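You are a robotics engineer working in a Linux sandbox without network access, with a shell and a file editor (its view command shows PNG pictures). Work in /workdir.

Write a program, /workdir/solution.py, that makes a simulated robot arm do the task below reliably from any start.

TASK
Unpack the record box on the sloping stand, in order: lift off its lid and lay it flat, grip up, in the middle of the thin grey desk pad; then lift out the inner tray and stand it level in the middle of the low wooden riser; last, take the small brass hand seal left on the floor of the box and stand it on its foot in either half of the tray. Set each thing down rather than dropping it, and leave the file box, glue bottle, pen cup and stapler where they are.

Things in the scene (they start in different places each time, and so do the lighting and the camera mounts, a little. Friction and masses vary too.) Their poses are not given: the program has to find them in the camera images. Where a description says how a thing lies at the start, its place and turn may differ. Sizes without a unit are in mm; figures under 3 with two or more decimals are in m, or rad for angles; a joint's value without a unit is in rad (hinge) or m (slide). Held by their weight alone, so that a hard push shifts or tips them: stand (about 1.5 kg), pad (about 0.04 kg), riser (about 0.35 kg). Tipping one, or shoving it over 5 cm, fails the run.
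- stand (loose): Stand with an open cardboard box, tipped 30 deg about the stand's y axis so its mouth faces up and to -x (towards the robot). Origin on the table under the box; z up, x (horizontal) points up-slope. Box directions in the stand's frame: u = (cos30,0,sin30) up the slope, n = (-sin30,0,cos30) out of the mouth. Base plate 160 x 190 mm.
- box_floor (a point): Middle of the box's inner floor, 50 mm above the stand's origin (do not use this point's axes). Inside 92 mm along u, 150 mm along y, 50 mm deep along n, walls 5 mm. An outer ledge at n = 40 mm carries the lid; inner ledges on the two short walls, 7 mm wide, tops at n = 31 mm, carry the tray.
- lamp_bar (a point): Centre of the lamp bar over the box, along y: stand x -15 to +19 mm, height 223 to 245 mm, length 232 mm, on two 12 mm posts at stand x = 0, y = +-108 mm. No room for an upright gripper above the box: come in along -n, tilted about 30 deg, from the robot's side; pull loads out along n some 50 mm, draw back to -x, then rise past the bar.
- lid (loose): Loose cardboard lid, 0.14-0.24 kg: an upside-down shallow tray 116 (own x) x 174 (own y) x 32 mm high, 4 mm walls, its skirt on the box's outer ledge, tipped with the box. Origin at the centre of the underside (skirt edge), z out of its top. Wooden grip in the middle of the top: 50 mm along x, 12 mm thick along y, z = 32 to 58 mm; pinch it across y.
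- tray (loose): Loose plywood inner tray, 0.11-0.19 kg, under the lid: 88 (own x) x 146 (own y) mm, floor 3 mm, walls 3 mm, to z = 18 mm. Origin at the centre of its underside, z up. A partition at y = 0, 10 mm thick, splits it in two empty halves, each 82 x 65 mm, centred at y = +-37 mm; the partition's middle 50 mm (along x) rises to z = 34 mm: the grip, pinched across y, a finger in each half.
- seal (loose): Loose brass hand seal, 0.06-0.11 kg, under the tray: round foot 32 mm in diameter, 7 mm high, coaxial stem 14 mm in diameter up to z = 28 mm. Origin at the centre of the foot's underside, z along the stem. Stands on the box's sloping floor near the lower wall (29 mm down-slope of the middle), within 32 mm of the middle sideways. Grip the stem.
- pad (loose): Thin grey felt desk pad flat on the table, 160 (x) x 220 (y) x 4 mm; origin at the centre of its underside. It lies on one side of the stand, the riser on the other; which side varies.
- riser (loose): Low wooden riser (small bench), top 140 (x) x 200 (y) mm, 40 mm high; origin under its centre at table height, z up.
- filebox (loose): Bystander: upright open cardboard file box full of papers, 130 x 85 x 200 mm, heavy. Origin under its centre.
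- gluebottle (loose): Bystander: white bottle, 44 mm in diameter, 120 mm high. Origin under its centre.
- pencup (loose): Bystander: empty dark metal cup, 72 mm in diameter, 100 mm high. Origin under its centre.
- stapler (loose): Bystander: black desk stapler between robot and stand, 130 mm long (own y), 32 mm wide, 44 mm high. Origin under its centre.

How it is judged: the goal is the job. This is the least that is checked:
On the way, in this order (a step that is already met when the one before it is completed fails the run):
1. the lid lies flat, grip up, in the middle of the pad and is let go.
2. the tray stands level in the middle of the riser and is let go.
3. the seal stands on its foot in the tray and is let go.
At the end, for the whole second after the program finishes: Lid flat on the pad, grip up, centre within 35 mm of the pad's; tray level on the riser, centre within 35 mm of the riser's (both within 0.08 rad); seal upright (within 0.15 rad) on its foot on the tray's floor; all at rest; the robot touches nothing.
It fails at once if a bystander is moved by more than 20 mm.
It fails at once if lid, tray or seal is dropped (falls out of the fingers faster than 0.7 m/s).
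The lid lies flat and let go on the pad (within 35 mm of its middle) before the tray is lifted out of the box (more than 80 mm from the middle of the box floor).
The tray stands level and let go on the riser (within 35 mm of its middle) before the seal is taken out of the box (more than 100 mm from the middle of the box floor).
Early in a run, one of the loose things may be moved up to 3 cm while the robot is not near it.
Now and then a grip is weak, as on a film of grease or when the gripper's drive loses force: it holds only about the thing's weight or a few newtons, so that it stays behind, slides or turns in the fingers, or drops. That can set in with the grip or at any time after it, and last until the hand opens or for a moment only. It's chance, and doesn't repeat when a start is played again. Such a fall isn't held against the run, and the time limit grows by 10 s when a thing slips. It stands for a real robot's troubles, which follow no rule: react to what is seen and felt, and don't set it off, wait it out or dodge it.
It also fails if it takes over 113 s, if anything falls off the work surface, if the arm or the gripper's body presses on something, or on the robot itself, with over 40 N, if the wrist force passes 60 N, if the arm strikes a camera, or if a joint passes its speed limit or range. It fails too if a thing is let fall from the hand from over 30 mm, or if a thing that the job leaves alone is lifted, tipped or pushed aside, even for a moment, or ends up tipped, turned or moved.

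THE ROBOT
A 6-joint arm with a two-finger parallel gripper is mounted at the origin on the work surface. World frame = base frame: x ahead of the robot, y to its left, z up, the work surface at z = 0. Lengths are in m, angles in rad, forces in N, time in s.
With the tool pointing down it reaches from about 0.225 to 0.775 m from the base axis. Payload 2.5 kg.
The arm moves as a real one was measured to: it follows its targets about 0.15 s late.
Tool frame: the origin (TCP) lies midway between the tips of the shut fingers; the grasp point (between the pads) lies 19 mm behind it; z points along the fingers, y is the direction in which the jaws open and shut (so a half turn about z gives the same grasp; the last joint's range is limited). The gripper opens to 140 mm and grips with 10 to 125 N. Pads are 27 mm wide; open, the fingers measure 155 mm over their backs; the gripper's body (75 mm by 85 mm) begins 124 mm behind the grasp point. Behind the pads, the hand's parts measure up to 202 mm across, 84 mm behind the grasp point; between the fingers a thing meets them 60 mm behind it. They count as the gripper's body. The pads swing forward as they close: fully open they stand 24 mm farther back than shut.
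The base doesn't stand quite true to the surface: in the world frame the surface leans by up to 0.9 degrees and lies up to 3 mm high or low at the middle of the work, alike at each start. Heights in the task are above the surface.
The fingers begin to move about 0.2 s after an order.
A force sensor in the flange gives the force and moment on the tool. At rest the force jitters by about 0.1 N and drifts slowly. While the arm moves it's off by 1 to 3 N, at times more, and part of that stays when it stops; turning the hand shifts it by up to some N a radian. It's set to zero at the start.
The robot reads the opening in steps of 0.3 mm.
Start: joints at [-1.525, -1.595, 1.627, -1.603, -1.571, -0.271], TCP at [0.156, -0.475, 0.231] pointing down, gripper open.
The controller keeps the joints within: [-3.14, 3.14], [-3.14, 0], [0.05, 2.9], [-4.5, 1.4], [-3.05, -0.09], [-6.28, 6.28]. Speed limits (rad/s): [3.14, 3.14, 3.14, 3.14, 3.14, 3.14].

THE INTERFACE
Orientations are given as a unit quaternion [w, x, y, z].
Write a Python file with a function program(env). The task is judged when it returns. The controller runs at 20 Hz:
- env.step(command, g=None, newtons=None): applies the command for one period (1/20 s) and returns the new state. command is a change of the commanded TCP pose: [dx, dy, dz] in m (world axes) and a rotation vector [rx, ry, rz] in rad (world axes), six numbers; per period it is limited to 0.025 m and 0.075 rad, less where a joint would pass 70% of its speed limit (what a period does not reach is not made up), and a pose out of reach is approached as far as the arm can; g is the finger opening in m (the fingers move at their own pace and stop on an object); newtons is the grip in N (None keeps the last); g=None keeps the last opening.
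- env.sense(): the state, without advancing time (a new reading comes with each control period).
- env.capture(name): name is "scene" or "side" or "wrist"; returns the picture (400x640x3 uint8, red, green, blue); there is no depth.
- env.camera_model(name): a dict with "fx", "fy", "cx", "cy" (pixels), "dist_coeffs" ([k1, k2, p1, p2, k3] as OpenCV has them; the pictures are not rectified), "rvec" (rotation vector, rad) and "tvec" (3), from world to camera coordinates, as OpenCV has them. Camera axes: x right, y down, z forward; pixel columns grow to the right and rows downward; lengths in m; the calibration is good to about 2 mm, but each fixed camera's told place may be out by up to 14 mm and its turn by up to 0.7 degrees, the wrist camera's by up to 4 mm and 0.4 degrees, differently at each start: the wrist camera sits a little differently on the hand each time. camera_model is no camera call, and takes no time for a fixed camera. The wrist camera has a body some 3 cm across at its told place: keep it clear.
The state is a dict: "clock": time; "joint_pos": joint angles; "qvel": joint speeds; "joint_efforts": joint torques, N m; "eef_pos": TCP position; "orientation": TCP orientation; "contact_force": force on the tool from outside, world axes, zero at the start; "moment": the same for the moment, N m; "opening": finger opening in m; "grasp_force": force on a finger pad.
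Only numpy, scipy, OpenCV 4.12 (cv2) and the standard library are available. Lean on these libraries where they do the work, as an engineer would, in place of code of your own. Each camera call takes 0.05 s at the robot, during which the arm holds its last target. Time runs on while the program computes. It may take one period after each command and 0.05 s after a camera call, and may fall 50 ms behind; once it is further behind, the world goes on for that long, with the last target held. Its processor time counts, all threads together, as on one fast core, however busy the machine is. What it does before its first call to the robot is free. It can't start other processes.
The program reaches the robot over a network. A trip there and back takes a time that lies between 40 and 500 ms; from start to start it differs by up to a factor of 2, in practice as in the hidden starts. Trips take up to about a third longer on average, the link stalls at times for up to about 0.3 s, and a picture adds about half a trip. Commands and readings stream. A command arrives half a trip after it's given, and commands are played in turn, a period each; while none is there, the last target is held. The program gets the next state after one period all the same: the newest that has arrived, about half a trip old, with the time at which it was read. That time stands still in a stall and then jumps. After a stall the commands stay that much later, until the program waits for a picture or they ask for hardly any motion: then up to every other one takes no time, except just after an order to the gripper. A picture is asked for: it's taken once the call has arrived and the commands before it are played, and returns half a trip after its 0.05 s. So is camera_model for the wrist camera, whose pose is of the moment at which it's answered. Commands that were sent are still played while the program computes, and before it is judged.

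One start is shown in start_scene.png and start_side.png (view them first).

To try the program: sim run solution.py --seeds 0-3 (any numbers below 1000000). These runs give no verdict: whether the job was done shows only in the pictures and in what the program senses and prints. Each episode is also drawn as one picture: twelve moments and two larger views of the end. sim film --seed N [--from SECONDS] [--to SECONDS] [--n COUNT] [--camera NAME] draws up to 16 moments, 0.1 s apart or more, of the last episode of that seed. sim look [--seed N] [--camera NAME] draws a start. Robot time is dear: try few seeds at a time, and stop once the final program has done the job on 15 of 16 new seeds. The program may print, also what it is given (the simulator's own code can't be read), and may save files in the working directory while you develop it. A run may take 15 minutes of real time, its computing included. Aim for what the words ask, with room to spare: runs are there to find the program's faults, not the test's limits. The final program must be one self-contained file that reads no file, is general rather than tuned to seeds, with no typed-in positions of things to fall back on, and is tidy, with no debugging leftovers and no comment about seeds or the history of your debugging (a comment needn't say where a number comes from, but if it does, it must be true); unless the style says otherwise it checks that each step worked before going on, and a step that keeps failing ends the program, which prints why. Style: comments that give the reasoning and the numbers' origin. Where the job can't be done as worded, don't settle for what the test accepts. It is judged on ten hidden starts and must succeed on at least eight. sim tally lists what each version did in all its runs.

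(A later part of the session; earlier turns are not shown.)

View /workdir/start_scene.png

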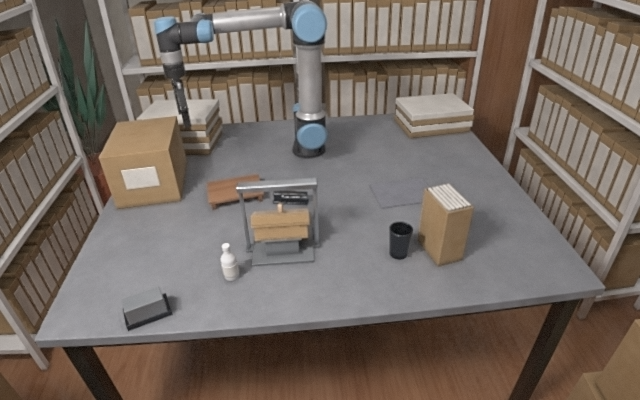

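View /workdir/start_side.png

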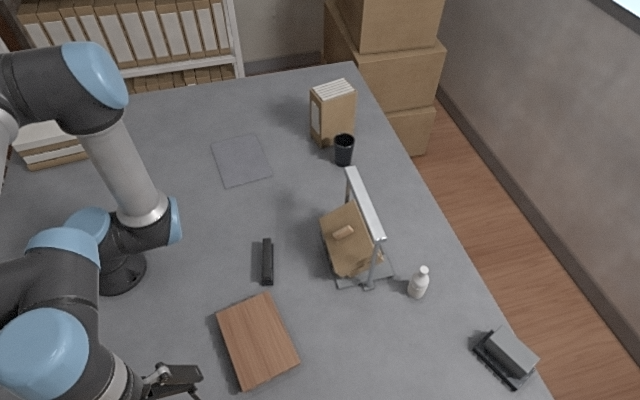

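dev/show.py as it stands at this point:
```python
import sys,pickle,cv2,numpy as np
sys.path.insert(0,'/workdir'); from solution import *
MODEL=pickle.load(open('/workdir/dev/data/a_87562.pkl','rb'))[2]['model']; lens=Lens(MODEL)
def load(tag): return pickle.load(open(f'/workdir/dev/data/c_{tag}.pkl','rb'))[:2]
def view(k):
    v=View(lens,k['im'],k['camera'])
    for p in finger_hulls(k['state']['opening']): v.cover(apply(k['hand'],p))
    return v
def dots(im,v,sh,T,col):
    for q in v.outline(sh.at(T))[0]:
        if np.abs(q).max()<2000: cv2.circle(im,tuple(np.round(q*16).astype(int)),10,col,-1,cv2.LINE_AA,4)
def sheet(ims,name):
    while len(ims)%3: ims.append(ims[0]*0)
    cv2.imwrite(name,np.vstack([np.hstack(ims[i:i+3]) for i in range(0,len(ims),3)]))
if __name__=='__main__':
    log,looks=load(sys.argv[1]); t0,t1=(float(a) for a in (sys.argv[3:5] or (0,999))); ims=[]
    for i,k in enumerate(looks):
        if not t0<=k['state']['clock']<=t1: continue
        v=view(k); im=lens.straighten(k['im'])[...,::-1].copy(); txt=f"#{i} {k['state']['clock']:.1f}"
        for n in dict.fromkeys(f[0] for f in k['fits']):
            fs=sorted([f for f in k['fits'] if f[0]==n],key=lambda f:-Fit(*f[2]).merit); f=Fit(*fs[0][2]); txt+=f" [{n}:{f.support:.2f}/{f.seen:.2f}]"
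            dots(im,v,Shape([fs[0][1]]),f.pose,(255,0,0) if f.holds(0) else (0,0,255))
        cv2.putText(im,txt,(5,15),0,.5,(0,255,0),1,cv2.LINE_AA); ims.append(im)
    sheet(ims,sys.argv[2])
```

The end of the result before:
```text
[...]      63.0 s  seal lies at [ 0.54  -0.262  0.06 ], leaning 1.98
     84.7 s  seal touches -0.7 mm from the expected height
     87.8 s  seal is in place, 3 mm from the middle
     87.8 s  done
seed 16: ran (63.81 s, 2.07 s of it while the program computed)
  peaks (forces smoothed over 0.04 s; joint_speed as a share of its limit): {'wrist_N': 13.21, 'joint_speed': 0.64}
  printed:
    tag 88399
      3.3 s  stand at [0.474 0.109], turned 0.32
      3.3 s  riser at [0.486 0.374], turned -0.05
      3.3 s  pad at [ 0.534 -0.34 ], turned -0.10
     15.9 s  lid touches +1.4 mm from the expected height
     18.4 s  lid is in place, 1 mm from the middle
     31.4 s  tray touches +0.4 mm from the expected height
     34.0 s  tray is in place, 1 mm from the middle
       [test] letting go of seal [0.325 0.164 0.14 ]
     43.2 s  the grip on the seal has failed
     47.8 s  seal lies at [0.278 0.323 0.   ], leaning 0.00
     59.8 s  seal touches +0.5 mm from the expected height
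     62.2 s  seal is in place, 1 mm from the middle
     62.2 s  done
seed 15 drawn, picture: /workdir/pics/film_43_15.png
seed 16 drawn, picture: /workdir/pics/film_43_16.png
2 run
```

```bash
cd /workdir; sed -n '1,/^# ---.* robot/p' solution.py; awk 'length>120{print FILENAME": "FNR": "length}' solution.py
```

```bash
cd /workdir/dev; python3 -c "
from show import *
import glob
for f in sorted(glob.glob('data/c_[0-9]*.pkl')):
  log,looks=load(f[7:-4])
  if len(looks)<5: continue
  o=[]
  for k in looks[:9]:
    o.append(' '.join({58:'F',170:'St',112:'Ri',128:'Pad',126:'Lid',212:'Tr',42:'Se'}.get(n,str(n))+f'{best_of(Fit(*x[2]) for x in k[\"fits\"] if x[0]==n).support:.2f}' for n in dict.fromkeys(x[0] for x in k['fits'])))
  print(f[7:-4],' | '.join(o))
"
```

```text
"""Unpack the record box: lid onto the pad, tray onto the riser, seal into the tray.

Everything is found with the wrist camera, by fitting the edges of each thing's known shape.
Each thing goes through one loop: look, grip, carry, set down by touch, look again. A thing that
slipped out of the fingers, or lies badly, is found where it came to rest and goes round again.

Poses are 4x4 matrices in the frame of the work surface. The hand's frame is the tool frame turned
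over, so that it matches the frame of a thing held upright: z runs back up the hand, the jaws move
along y, and the camera is on the +x side.
"""
from dataclasses import dataclass
from functools import cached_property
from typing import NamedTuple

import cv2
import numpy as np
from numpy.linalg import inv, norm
from scipy.optimize import least_squares
from scipy.spatial.transform import Rotation

MM = 1e-3


class Failure(Exception):
    """The job cannot go on; the message says why."""


class Slip(Exception):
    """The fingers have no hold, or too weak a hold, on the thing."""


# ------------------------------------------------------------------------------------------ poses

def pose(p=(0, 0, 0), rotvec=(0, 0, 0)):
    T = np.eye(4)
    T[:3, :3] = cv2.Rodrigues(np.array(rotvec, float))[0]
    T[:3, 3] = p
    return T


def shift(x=0.0, y=0.0, z=0.0):
    return pose((x, y, z))


def turn(x=0.0, y=0.0, z=0.0):
    return pose(rotvec=(x, y, z))


def apply(T, points):
    return np.asarray(points) @ T[:3, :3].T + T[:3, 3]


def heading(T):
    """Turn about the vertical, read from the y axis, which stays level on the slope too."""
    return np.arctan2(-T[0, 1], T[1, 1])


def lean(T):
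    return np.arccos(np.clip(T[2, 2], -1, 1))


def level(T, z):
    """The upright pose at height z with the place and heading of T."""
    return shift(T[0, 3], T[1, 3], z) @ turn(z=heading(T))


def apart(A, B):
    """Distance in plan."""
    return norm(A[:2, 3] - B[:2, 3])


def to_vector(T):
    return np.r_[T[:3, 3], Rotation.from_matrix(T[:3, :3]).as_euler("ZYX")]


def from_vector(v):
    return pose(v[:3], Rotation.from_euler("ZYX", v[3:]).as_rotvec())


# The work surface in the base frame. It is alike at each start, and was measured by touching down
# on the pad and the riser in seven places.
SURFACE = pose((0, 0, 0.0089), (-0.005, 0.014, 0))


# ----------------------------------------------------------------------------------------- shapes
# Sizes are in mm here, and come from the task unless a comment says otherwise.

def line(a, b, step=6):
    """Rows of (point, direction) along an edge, without its ends, where edges mix."""
    a, b = np.array(a, float), np.array(b, float)
    length = norm(b - a)
    count = max(2, round(length / step))
    t = (np.arange(count)[:, None] + 1) / (count + 1)
    return np.hstack([(a + t * (b - a)) * MM, np.tile((b - a) / length, (count, 1))])


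def rectangle(dx, dy, z, x=0, step=6):
    c = [(x + i * dx / 2, j * dy / 2, z) for i, j in ((-1, -1), (1, -1), (1, 1), (-1, 1))]
    return np.vstack([line(c[k - 1], c[k], step) for k in range(4)])


def circle(diameter, z, count):
    a = np.linspace(0, 2 * np.pi, count, endpoint=False)
    c, s, r = np.cos(a), np.sin(a), diameter / 2 * MM
    return np.column_stack([r * c, r * s, np.full(count, z * MM), -s, c, np.zeros(count)])


def block(dx, dy, z0, z1, x=0, y=0):
    """A solid box, as its pose and half sizes."""
    return shift(x * MM, y * MM, (z0 + z1) / 2 * MM), np.array([dx, dy, z1 - z0]) / 2 * MM


def corners(dx, dy, z0, z1):
    return np.array([(i * dx / 2, j * dy / 2, z) for i in (-1, 1) for j in (-1, 1) for z in (z0, z1)]) * MM


def patch(dx, dy, z):
    """A few points spread over a face, at which its colour is tested."""
    return np.array([(i * dx / 3, j * dy / 3, z) for i in (-1, 0, 1) for j in (-1, 1)]) * MM


class Shape:
    """What a camera sees of a thing: edges, solids that hide edges, and a warm or grey face.
    The gain weighs the L, a and b channels so that a slope of 1 per pixel is a faint edge."""

    def __init__(self, edges, solids=(), face=(), warm=True, gain=(1, 1, 1)):
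        self.edges, self.solids = np.vstack(edges), list(solids)
        self.face, self.warm, self.gain = np.reshape(face, (-1, 3)), warm, gain

    def at(self, T):
        edges = np.hstack([apply(T, self.edges[:, :3]), self.edges[:, 3:] @ T[:3, :3].T])
        return Shape([edges], [(T @ S, half) for S, half in self.solids], apply(T, self.face), self.warm, self.gain)

    def __add__(self, other):
        return Shape([self.edges, other.edges], self.solids + other.solids,
                     np.vstack([self.face, other.face]), self.warm, self.gain)


@dataclass(frozen=True, eq=False)
class Thing:
    """One of the three things to move (m). The fingertips stop 3 to 4 mm short of the face below
    its grip, so that as much of the grip as possible is between the pads."""
    name: str
    shape: Shape
    hull: np.ndarray     # corners of its main body
    seat: np.ndarray     # its pose in the box at the start
    grasp: np.ndarray    # the hand's pose on it
    thickness: float     # of the grip
    pull: float          # along the box's axis, to clear the rim


BOX_IN_STAND = shift(z=0.050) @ turn(y=-np.radians(30))     # axes u, y, n, at the middle of the floor

LID = Thing("lid",
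            Shape([rectangle(116, 174, 32), rectangle(50, 12, 58, step=4)],
                  [block(116, 174, 0, 32), block(50, 12, 32, 58)], patch(116, 174, 32)),
            corners(116, 174, 0, 32), shift(z=0.040), shift(z=0.035), 0.012, 0.050)
# The tray's low gain keeps the grain of wood and cardboard from passing for its many edges.
TRAY = Thing("tray",
             Shape([rectangle(88, 146, 18), rectangle(82, 140, 18), rectangle(50, 10, 34, step=3)]
                   + [line((s * 25, y, 18), (s * 41, y, 18), 3) for s in (-1, 1) for y in (-5, 5)],
                   [block(50, 10, 0, 34)], patch(88, 146, 18), gain=(0.6, 0.9, 0.9)),
             corners(88, 146, 0, 18), shift(z=0.031), shift(z=0.007), 0.010, 0.050)
# The seal's rims are chamfered, and show about 1 mm small. Its foot all but touches the box's
# lower wall: gripping 2 mm up-slope keeps the pads 5 mm off that.
SEAL = Thing("seal",
             Shape([circle(31, 7, 28), circle(12.8, 28, 14)], [block(11, 11, 7, 28)], patch(24, 24, 7),
                   gain=(1, 1.5, 1.5)),
             corners(32, 32, 0, 7), shift(x=-0.029), shift(0.002, 0, 0.010), 0.014, 0.070)
# Foot and stem for drawing its silhouette, slim by the chamfer and the half pixel that drawing adds.
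SEAL_PARTS = [np.vstack([circle(d, z, 24)[:, :3] for z in ends]) for d, ends in ((30, (1, 6)), (13, (6, 27)))]
# Toppled, it rests on the upper rims of foot and stem, the stem pointing atan(9/21) downward.
TOPPLED = shift(z=0.0175) @ turn(y=np.pi / 2 + np.arctan(9 / 21))

# The pad often differs from the table in tint alone. The riser goes by colour too, or its shadow
# passes for its edge; its top measures 1 % small in the pictures.
PAD = Shape([rectangle(160, 220, 4)], face=patch(160, 220, 4), warm=False, gain=(0.65, 2.8, 2.8))
RISER = Shape([rectangle(138, 198, 40)], face=patch(140, 200, 40), gain=(0.15, 0.45, 0.45))
LAMP = Shape([rectangle(34, 232, 245, x=2, step=12)],
             [block(34, 232, 223, 245, x=2), block(12, 12, 0, 223, y=108), block(12, 12, 0, 223, y=-108)])
LID_ON_STAND = LID.shape.at(BOX_IN_STAND @ LID.seat)
PAD_TOP, RISER_TOP, TRAY_FLOOR = shift(z=0.004), shift(z=0.040), shift(z=0.003)

# Points on the stand that the hand has to stay clear of: the bar, its posts, and the box's rim.
STAND_POINTS = np.vstack([rectangle(34, 232, z, x=2)[:, :3] for z in (223, 245)]
                         + [line((0, y, 0), (0, y, 223))[:, :3] for y in (-108, 108)]
                         + [apply(BOX_IN_STAND, rectangle(102, 160, 50)[:, :3])])


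def tip_setback(opening):
    """How far the fingertips stand behind the TCP: they swing on an arc, to 24 mm when fully open."""
    return 0.024 * (opening / 0.140) ** 2.5


def finger_tips(opening):
    """The ends of the two pads, 27 mm wide and, by the pictures, 7 mm thick. Drawn 2 mm farther
    back, they make the camera's depth agree with the depth at which the fingers touched the lid."""
    y, z = opening / 2 / MM, tip_setback(opening) / MM + 2
    edges = []
    for s in (-1, 1):
        face, back = (13.5, s * y, z), (13.5, s * (y + 7), z)
        edges += [line(face, (-13.5, s * y, z), 2), line(face, back, 1), line(back, np.add(back, (0, 0, 25)), 3)]
    return Shape(edges, [block(27, 7, z, z + 65, y=s * (y + 3.5)) for s in (-1, 1)])


def finger_hulls(opening):
    """Point sets whose outlines cover the fingers in the wrist picture; sized against the pictures."""
    y, z = opening / 2 / MM, tip_setback(opening) / MM
    pads = [(14, y, z), (14, y + 8, z), (14, y, z + 65), (14, y + 8, z + 65)]
    knuckles = [(19, y + 2, z + 52), (19, y + 18, z + 52), (19, 5, 140), (19, 25, 140)]
    links = [(10, y + 4, z + 54), (10, y + 32, z + 54), (14, 20, 140), (14, y / 2 + 56, 140)]
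    return [np.array([(i * a, s * b, c) for a, b, c in part for i in (-1, 1)]) * MM
            for part in (pads, knuckles, links) for s in (-1, 1)]


# The hand at its working opening, roughly: pads, knuckles, linkage, body, and camera with bracket.
HAND_SOLIDS = [block(27, 56, 0, 50), block(40, 116, 50, 75), block(40, 140, 75, 143), block(85, 85, 143, 350),
               block(100, 40, 205, 245, x=50, y=-20)]


# ----------------------------------------------------------------------------------------- vision

class Lens:
    """Takes the distortion out of the pictures, onto a canvas a little larger than they are."""
    BORDER = 20

    def __init__(self, model):
        K = np.array([[model["fx"], 0, model["cx"]], [0, model["fy"], model["cy"]], [0, 0, 1]])
        self.K = K + np.array([[0, 0, self.BORDER], [0, 0, self.BORDER], [0, 0, 0]])
        size = (640 + 2 * self.BORDER, 400 + 2 * self.BORDER)
        self.maps = cv2.initUndistortRectifyMap(K, np.array(model["dist_coeffs"]), None, self.K, size, cv2.CV_32FC1)
        x, y = self.maps
        self.valid = ((x > 2) & (x < 637) & (y > 2) & (y < 397)).astype(np.uint8)

    def straighten(self, picture):
        return cv2.remap(picture, *self.maps, cv2.INTER_CUBIC, borderMode=cv2.BORDER_REPLICATE)


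class Fit(NamedTuple):
    pose: np.ndarray
    support: float       # share of the edge points in sight that lie on an edge of the picture
    seen: float          # share of the edge points that are in sight

    @property
    def merit(self):
        return self.support * min(1.0, self.seen / 0.7) ** 0.25

    def holds(self, seen=0.4):
        """In trials right fits mostly scored 0.8 to 1, and wrong ones 0.3 to 0.65."""
        return self.support >= 0.68 and self.seen >= seen


NOTHING = Fit(np.eye(4), 0.0, 0.0)

# How far a fit may stray from its start (x, y, z in m; turns about them in rad).
FLAT = (0.01, 0.01, 0, 0, 0, 0.1)
FREE = (0.02, 0.02, 0.02, 0.3, 0.3, 0.2)
PINCHED = (0.005, 0.001, 0.005, 0.01, 0.2, 0.01)     # flat pads let it slide, and turn about y only


class View:
    """One wrist picture, with the pose of the camera that took it."""
    DIRECTIONS = 8
    UNSEEN = 0.3         # edge score where nothing can be seen: more than bare table, less than an edge

    def __init__(self, lens, picture, camera):
        self.camera = camera
        self.P = lens.K @ inv(camera)[:3]
        self.lab = cv2.cvtColor(lens.straighten(picture).astype(np.float32) / 255, cv2.COLOR_RGB2Lab)
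        self.free = lens.valid.copy()

    def project(self, points):
        h = points @ self.P[:, :3].T + self.P[:, 3]
        return h[:, :2] / np.maximum(h[:, 2:], MM)

    def cover(self, points):
        """Leave the outline of these points out of all later measurements."""
        hull = cv2.convexHull(self.project(points).round().astype(np.int32))
        cv2.fillConvexPoly(self.free, hull, 0)
        cv2.polylines(self.free, [hull], True, 0, 5)

    def unhidden(self, shape):
        """Which edge points the shape's own solids do not hide (ray against box, by slabs)."""
        clear = np.ones(len(shape.edges), bool)
        for T, half in shape.solids:
            points, eye = apply(inv(T), shape.edges[:, :3]), apply(inv(T), self.camera[:3, 3])
            inner = half - 0.3 * MM      # so that a solid does not hide the edges that lie on it
            t = (np.array([-inner, inner])[:, None] - points) / (eye - points + 1e-12)
            enter, leave = t.min(0).max(1), t.max(0).min(1)
            clear &= (enter > leave) | (leave < 0)
        return clear

    def outline(self, shape):
        """The edge points in the picture, and the unit normals to their edges."""
        uv = self.project(shape.edges[:, :3])
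        d = self.project(shape.edges[:, :3] + MM * shape.edges[:, 3:]) - uv
        d /= norm(d, axis=1, keepdims=True) + 1e-12
        return uv, np.column_stack([-d[:, 1], d[:, 0]])

    @cached_property
    def warmth(self):
        """1 on cardboard, wood and brass, 0 on grey; chroma over lightness holds in shadow too."""
        L, a, b = cv2.split(cv2.GaussianBlur(self.lab, (0, 0), 1.5))
        return np.clip((np.hypot(a, b) * (b > 0) / (L + 16) - 0.10) / 0.08, 0, 1)

    @cached_property
    def gradients(self):
        """Per direction, the squared slope of each channel across it, averaged over 9 px along it."""
        smooth = cv2.GaussianBlur(self.lab, (0, 0), 0.8)
        gx, gy = (cv2.Sobel(smooth, -1, *d, scale=1 / 8) for d in ((1, 0), (0, 1)))
        squares = []
        for a in np.arange(self.DIRECTIONS) * np.pi / self.DIRECTIONS:
            c, s = np.cos(a), np.sin(a)
            along = np.zeros((9, 9), np.float32)
            cv2.line(along, (round(4 + 4 * s), round(4 - 4 * c)), (round(4 - 4 * s), round(4 + 4 * c)), 1)
            g = cv2.filter2D(cv2.addWeighted(gx, c, gy, s, 0), -1, along / along.sum())
            squares.append(g * g)
        return squares

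    def edge_maps(self, gain):
        """Per direction, how clearly an edge runs that way, from 0 to 1. The score saturates, so
        that the pad's faint outline counts about as much as the stapler's strong one."""
        energy = [cv2.transform(g, np.square([gain], dtype=float)) for g in self.gradients]
        crosswise = np.roll(energy, self.DIRECTIONS // 2, axis=0)
        maps = [cv2.dilate(e / (e + 2 * x + 0.5), np.ones((3, 3))) for e, x in zip(energy, crosswise)]
        return [np.where(self.free, m, np.float32(self.UNSEEN)) for m in maps]

    def search(self, shape, plane, half, step, angles=(0,), count=3):
        """Try the shape all over a grid in the plane, at each angle about the plane's z axis, and
        return the best few poses. Over the grid, one point of the shape maps into the picture by
        a homography, so one warp reads its score at all places at once."""
        xs, ys = (np.arange(-round(h / step), round(h / step) + 1) * step for h in half)
        first, basis = plane[:3, :2] @ (xs[0], ys[0]), self.P[:, :3] @ plane[:3, :2] * step
        maps = self.edge_maps(shape.gain)
        colour = np.where(self.free, self.warmth if shape.warm else 1 - self.warmth, np.float32(0.6))

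        def read(image, point):
            H = np.column_stack([basis, self.P @ np.append(point + first, 1)])
            return cv2.warpPerspective(image, H, (len(xs), len(ys)), borderValue=self.UNSEEN,
                                       flags=cv2.INTER_NEAREST | cv2.WARP_INVERSE_MAP)

        peaks = []
        for angle in angles:
            placed = shape.at(plane @ turn(z=angle))
            normal = self.outline(placed)[1]
            bins = np.round(np.arctan2(normal[:, 1], normal[:, 0]) / np.pi * self.DIRECTIONS).astype(int)
            used = np.flatnonzero(self.unhidden(placed))
            used = used[::max(1, len(used) // 32)]
            score = np.mean([read(maps[bins[i] % self.DIRECTIONS], placed.edges[i, :3]) for i in used], 0)
            score *= 0.5 + 0.5 * np.mean([read(colour, p) for p in placed.face], 0)
            for _ in range(count):
                _, value, _, (i, j) = cv2.minMaxLoc(score)
                peaks.append((value, i, j, angle))
                cv2.circle(score, (i, j), 4, 0, -1)
        best = []
        for _, i, j, angle in sorted(peaks, reverse=True):
            if len(best) < count and all(np.hypot(i - b[0], j - b[1]) > 4 for b in best):
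                best.append((i, j, angle))
        return [plane @ shift(xs[i], ys[j]) @ turn(z=angle) for i, j, angle in best]

    def find_edges(self, uv, normal, reach, gain):
        """Along each normal: the offset (px) of the nearest strong edge within reach, and its slope."""
        steps = np.arange(-reach - 1, reach + 1.1, 0.5)
        grid = uv[:, None] + steps[None, :, None] * normal[:, None]
        tangent = (normal[:, ::-1] * (1, -1))[:, None]
        profile = np.mean([cv2.remap(self.lab, np.float32(grid + k * tangent), None, cv2.INTER_LINEAR)
                           for k in range(-2, 3)], 0)
        slope = norm((profile[:, 3:] - profile[:, :-3]) * gain, axis=2) / 1.5
        where = (steps[3:] + steps[:-3])[1:-1] / 2
        lo, mid, hi = slope[:, :-2], slope[:, 1:-1], slope[:, 2:]
        peak = mid * ((mid >= lo) & (mid >= hi))
        offset = where + 0.25 * np.clip((hi - lo) / np.maximum(2 * mid - lo - hi, 1e-6), -1, 1)
        best = np.arange(len(uv)), np.argmax(peak / (1 + (where / reach) ** 2), axis=1)
        return offset[best], peak[best]

    def refine(self, shape, start, freedom, reaches=(5, 3, 2)):
        """Pull the shape's edges onto the picture's, matching afresh with an ever shorter reach."""
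        def moved(x):
            return start @ pose(*np.split(x * freedom, 2))

        def misses(x):
            return (self.project(apply(moved(x), points)) * normal).sum(1) - goal

        def cost(x):
            # A Cauchy loss on the edges alone, so that shadows cannot drag the fit; x is the prior.
            r = misses(x) / (0.25 * reach)
            return np.r_[slope / (slope + 1.5) * np.sign(r) * np.sqrt(np.log1p(r * r)), x]

        x = np.zeros(6)
        for reach in reaches:
            placed = shape.at(moved(x))
            uv, normal = self.outline(placed)
            seen = self.unhidden(placed) & (cv2.remap(self.free, np.float32(uv[None]), None, cv2.INTER_NEAREST)[0] > 0)
            if seen.sum() < 10:
                return NOTHING
            points, uv, normal = shape.edges[seen, :3], uv[seen], normal[seen]
            offset, slope = self.find_edges(uv, normal, reach, shape.gain)
            goal = (uv * normal).sum(1) + offset
            x = least_squares(cost, x, method="lm", ftol=1e-4, xtol=1e-3, max_nfev=120).x
        return Fit(moved(x), float(np.mean((np.abs(misses(x)) < 1.2) & (slope > 1.0))), float(seen.mean()))

    def locate(self, shape, guess, half, angle=0.1):
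        """The best fit in the guess's own plane, within half (m, along x and y) and angle of it."""
        angles = np.linspace(-angle, angle, 1 + 2 * round(angle / 0.05))
        starts = self.search(shape, guess, half, 0.0015, angles)
        return best_of(self.refine(shape, T, FLAT, (3, 2, 2)) for T in starts)

    def on_plane(self, uv, plane):
        """The point of the plane that shows at a pixel, in the plane's own frame."""
        x, y, w = np.linalg.solve((self.P @ plane)[:, [0, 1, 3]], np.append(uv, 1))
        return np.array([x / w, y / w, 0])

    def brass_patches(self):
        """Masks of the seal-sized patches that are yellower than their surroundings, cut at half
        the difference. In the pictures brass stood out from cardboard and wood by 0.1 or more on
        this measure, which shadows hardly change."""
        L, a, b = cv2.split(cv2.GaussianBlur(self.lab, (0, 0), 1.2))
        yellow = (b - 0.6 * a) / (L + 16) * self.free
        around = cv2.morphologyEx(cv2.blur(yellow, (5, 5)), cv2.MORPH_OPEN, np.ones((45, 45)))
        peak = cv2.dilate(cv2.blur(yellow, (7, 7)), np.ones((25, 25)))
        mask = (yellow > (peak + around) / 2) & (peak - around > 0.065)
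        outlines = cv2.findContours(np.uint8(mask), cv2.RETR_EXTERNAL, cv2.CHAIN_APPROX_SIMPLE)[0]
        masks = [cv2.drawContours(np.zeros_like(self.free), [c], 0, 1, -1)
                 for c in outlines if 120 < cv2.contourArea(c) < 1600]

        def isolated(mask):      # unlike a corner of a carton, it stands out on all sides
            ring = cv2.dilate(mask, np.ones((11, 11))) > cv2.dilate(mask, np.ones((5, 5)))
            return np.median(yellow[mask > 0]) > np.percentile(yellow[ring], 90) + 0.045

        return list(filter(isolated, masks))

    def match_seal(self, mask, plane, rest):
        """Slide the seal, resting on the plane as given, under the mask. The fit's support is the
        overlap of the two silhouettes over their union."""
        def silhouette(place):
            image = np.zeros_like(mask)
            for part in SEAL_PARTS:
                uv = self.project(apply(plane @ shift(*place) @ rest, part))
                cv2.fillConvexPoly(image, cv2.convexHull(np.int32(uv * 16)), 1, shift=4)
            return image

        place = aim = self.on_plane(centroid(mask), plane)
        place = place + aim - self.on_plane(centroid(silhouette(place)), plane)
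        image = silhouette(place)
        overlap = cv2.countNonZero(image & mask) / cv2.countNonZero(image | mask)
        return Fit(plane @ shift(*place) @ rest, overlap, 1.0)


def centroid(mask):
    m = cv2.moments(mask, True)
    return np.array([m["m10"], m["m01"]]) / max(m["m00"], 1)


def best_of(fits):
    return max(fits, key=lambda fit: fit.merit, default=NOTHING)


# ------------------------------------------------------------------------------------------ robot
```

```text
11001 F0.95 | St1.00 Ri1.00 Pad0.87 | St0.98 Ri1.00 Pad0.65 | Lid0.94 | Lid1.00 Pad0.96 | Lid1.00 Pad1.00 | Tr0.96 | Tr1.00 Ri1.00 | Tr0.95 Ri1.00
13820 F0.95 | St0.59 Ri0.99 Pad0.88 | St0.88 Ri1.00 Pad0.94 | Lid0.90 | Lid0.94 Pad0.93 | Lid0.96 Pad0.98 | Tr0.99 | Tr1.00 Ri1.00 | Tr0.98 Ri1.00
19094 F1.00 | St0.92 Ri0.96 Pad0.95 | St0.98 Ri1.00 Pad0.41 | Lid0.95 | Lid0.98 Pad0.90 | Lid1.00 Pad0.96 | Tr0.97 | Tr0.99 Ri0.91 | Tr0.97 Ri1.00
21635 F0.98 | St0.77 Ri0.87 Pad0.80 | Lid0.98 | Lid1.00 Pad0.86 | Lid1.00 Pad0.90 | Tr0.99 | Tr0.95 Ri0.91 | Tr0.99 Ri0.93 | Tr0.95 Ri0.94
29542 F1.00 | St0.83 Ri1.00 Pad0.82 | Lid0.84 | Lid1.00 Pad0.98 | Lid0.99 Pad0.95 | Tr0.89 | Tr1.00 Ri0.98 | Tr0.99 Ri1.00 | Se0.93
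42051 F1.00 | St0.96 Ri1.00 Pad0.91 | St0.81 Ri1.00 Pad0.95 | Lid0.87 | Lid0.91 Pad0.76 | Lid1.00 Pad0.83 | Tr0.96 | Tr0.99 Ri1.00 | Tr0.98 Ri1.00
42943 F1.00 | St0.94 Ri0.94 Pad0.88 | St0.92 Ri0.79 Pad0.95 | Lid0.98 | Lid1.00 Pad0.99 | Lid1.00 Pad0.94 | Tr0.99 | Tr0.99 | Tr0.97 Ri1.00
64682 F1.00 | St0.99 Ri0.79 Pad0.88 | Lid0.93 | Lid0.97 Pad0.88 | Lid0.99 Pad0.64 | Tr0.99 | Tr0.97 Ri0.86 | Tr0.97 Ri1.00 | Se0.90
65365 F0.95 | St0.99 Ri0.99 Pad1.00 | St0.98 Ri1.00 Pad0.89 | Lid0.86 | Lid0.98 Pad0.92 | Lid0.99 Pad0.91 | Tr0.97 | Tr0.99 Ri0.91 | Tr0.98 Ri0.97
66611 F0.88 | St0.83 Ri1.00 Pad0.88 | Lid0.87 | Lid0.84 Tr0.56 | Lid0.98 Pad0.88 | Lid0.99 Pad0.86 | Tr0.90 | Tr0.69 | Tr0.62
67892 F0.91 | St0.96 Ri0.80 Pad0.87 | Lid0.93 | Lid1.00 Pad0.83 | Lid1.00 Pad0.96 | Tr0.97 | Tr0.63 | Tr0.91 | Tr0.99
73919 F1.00 | St0.92 Ri0.81 Pad1.00 | Lid0.94 | Lid1.00 Pad0.94 | Lid1.00 Pad0.77 | Tr0.96 | Tr0.95 Ri1.00 | Tr1.00 Ri1.00 | Se0.98
81781 F0.97 | St0.96 Ri0.94 Pad1.00 | Lid0.88 | Lid0.98 Pad1.00 | Lid0.99 Pad1.00 | Tr0.99 | Tr1.00 Ri0.91 | Tr0.96 Ri0.97 | Se0.90
85570 F1.00 | St0.91 Ri0.84 Pad0.90 | Lid0.91 | Tr0.63 Lid0.97 | Tr0.55 Lid1.00 | Lid0.96 Pad0.94 | Lid1.00 Pad0.98 | Tr0.94 | Tr0.95
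88399 F0.98 | St0.85 Ri0.88 Pad0.95 | Lid0.95 | Lid1.00 Pad1.00 | Lid1.00 Pad1.00 | Tr0.99 | Tr0.97 Ri1.00 | Tr1.00 Ri1.00 | Se1.00
88645 F0.98 | St0.97 Ri1.00 Pad0.89 | St0.93 Ri1.00 | Lid0.88 | Lid1.00 Pad0.90 | Lid0.99 Pad0.92 | Tr0.94 | Tr1.00 Ri1.00 | Tr0.99 Ri1.00
95653 F0.97 | St0.86 Ri1.00 Pad0.80 | Lid0.98 | Lid0.98 | Lid0.98 Pad0.88 | Lid0.98 Pad0.98 | Tr1.00 | Tr0.99 | Tr0.88 Ri1.00
```

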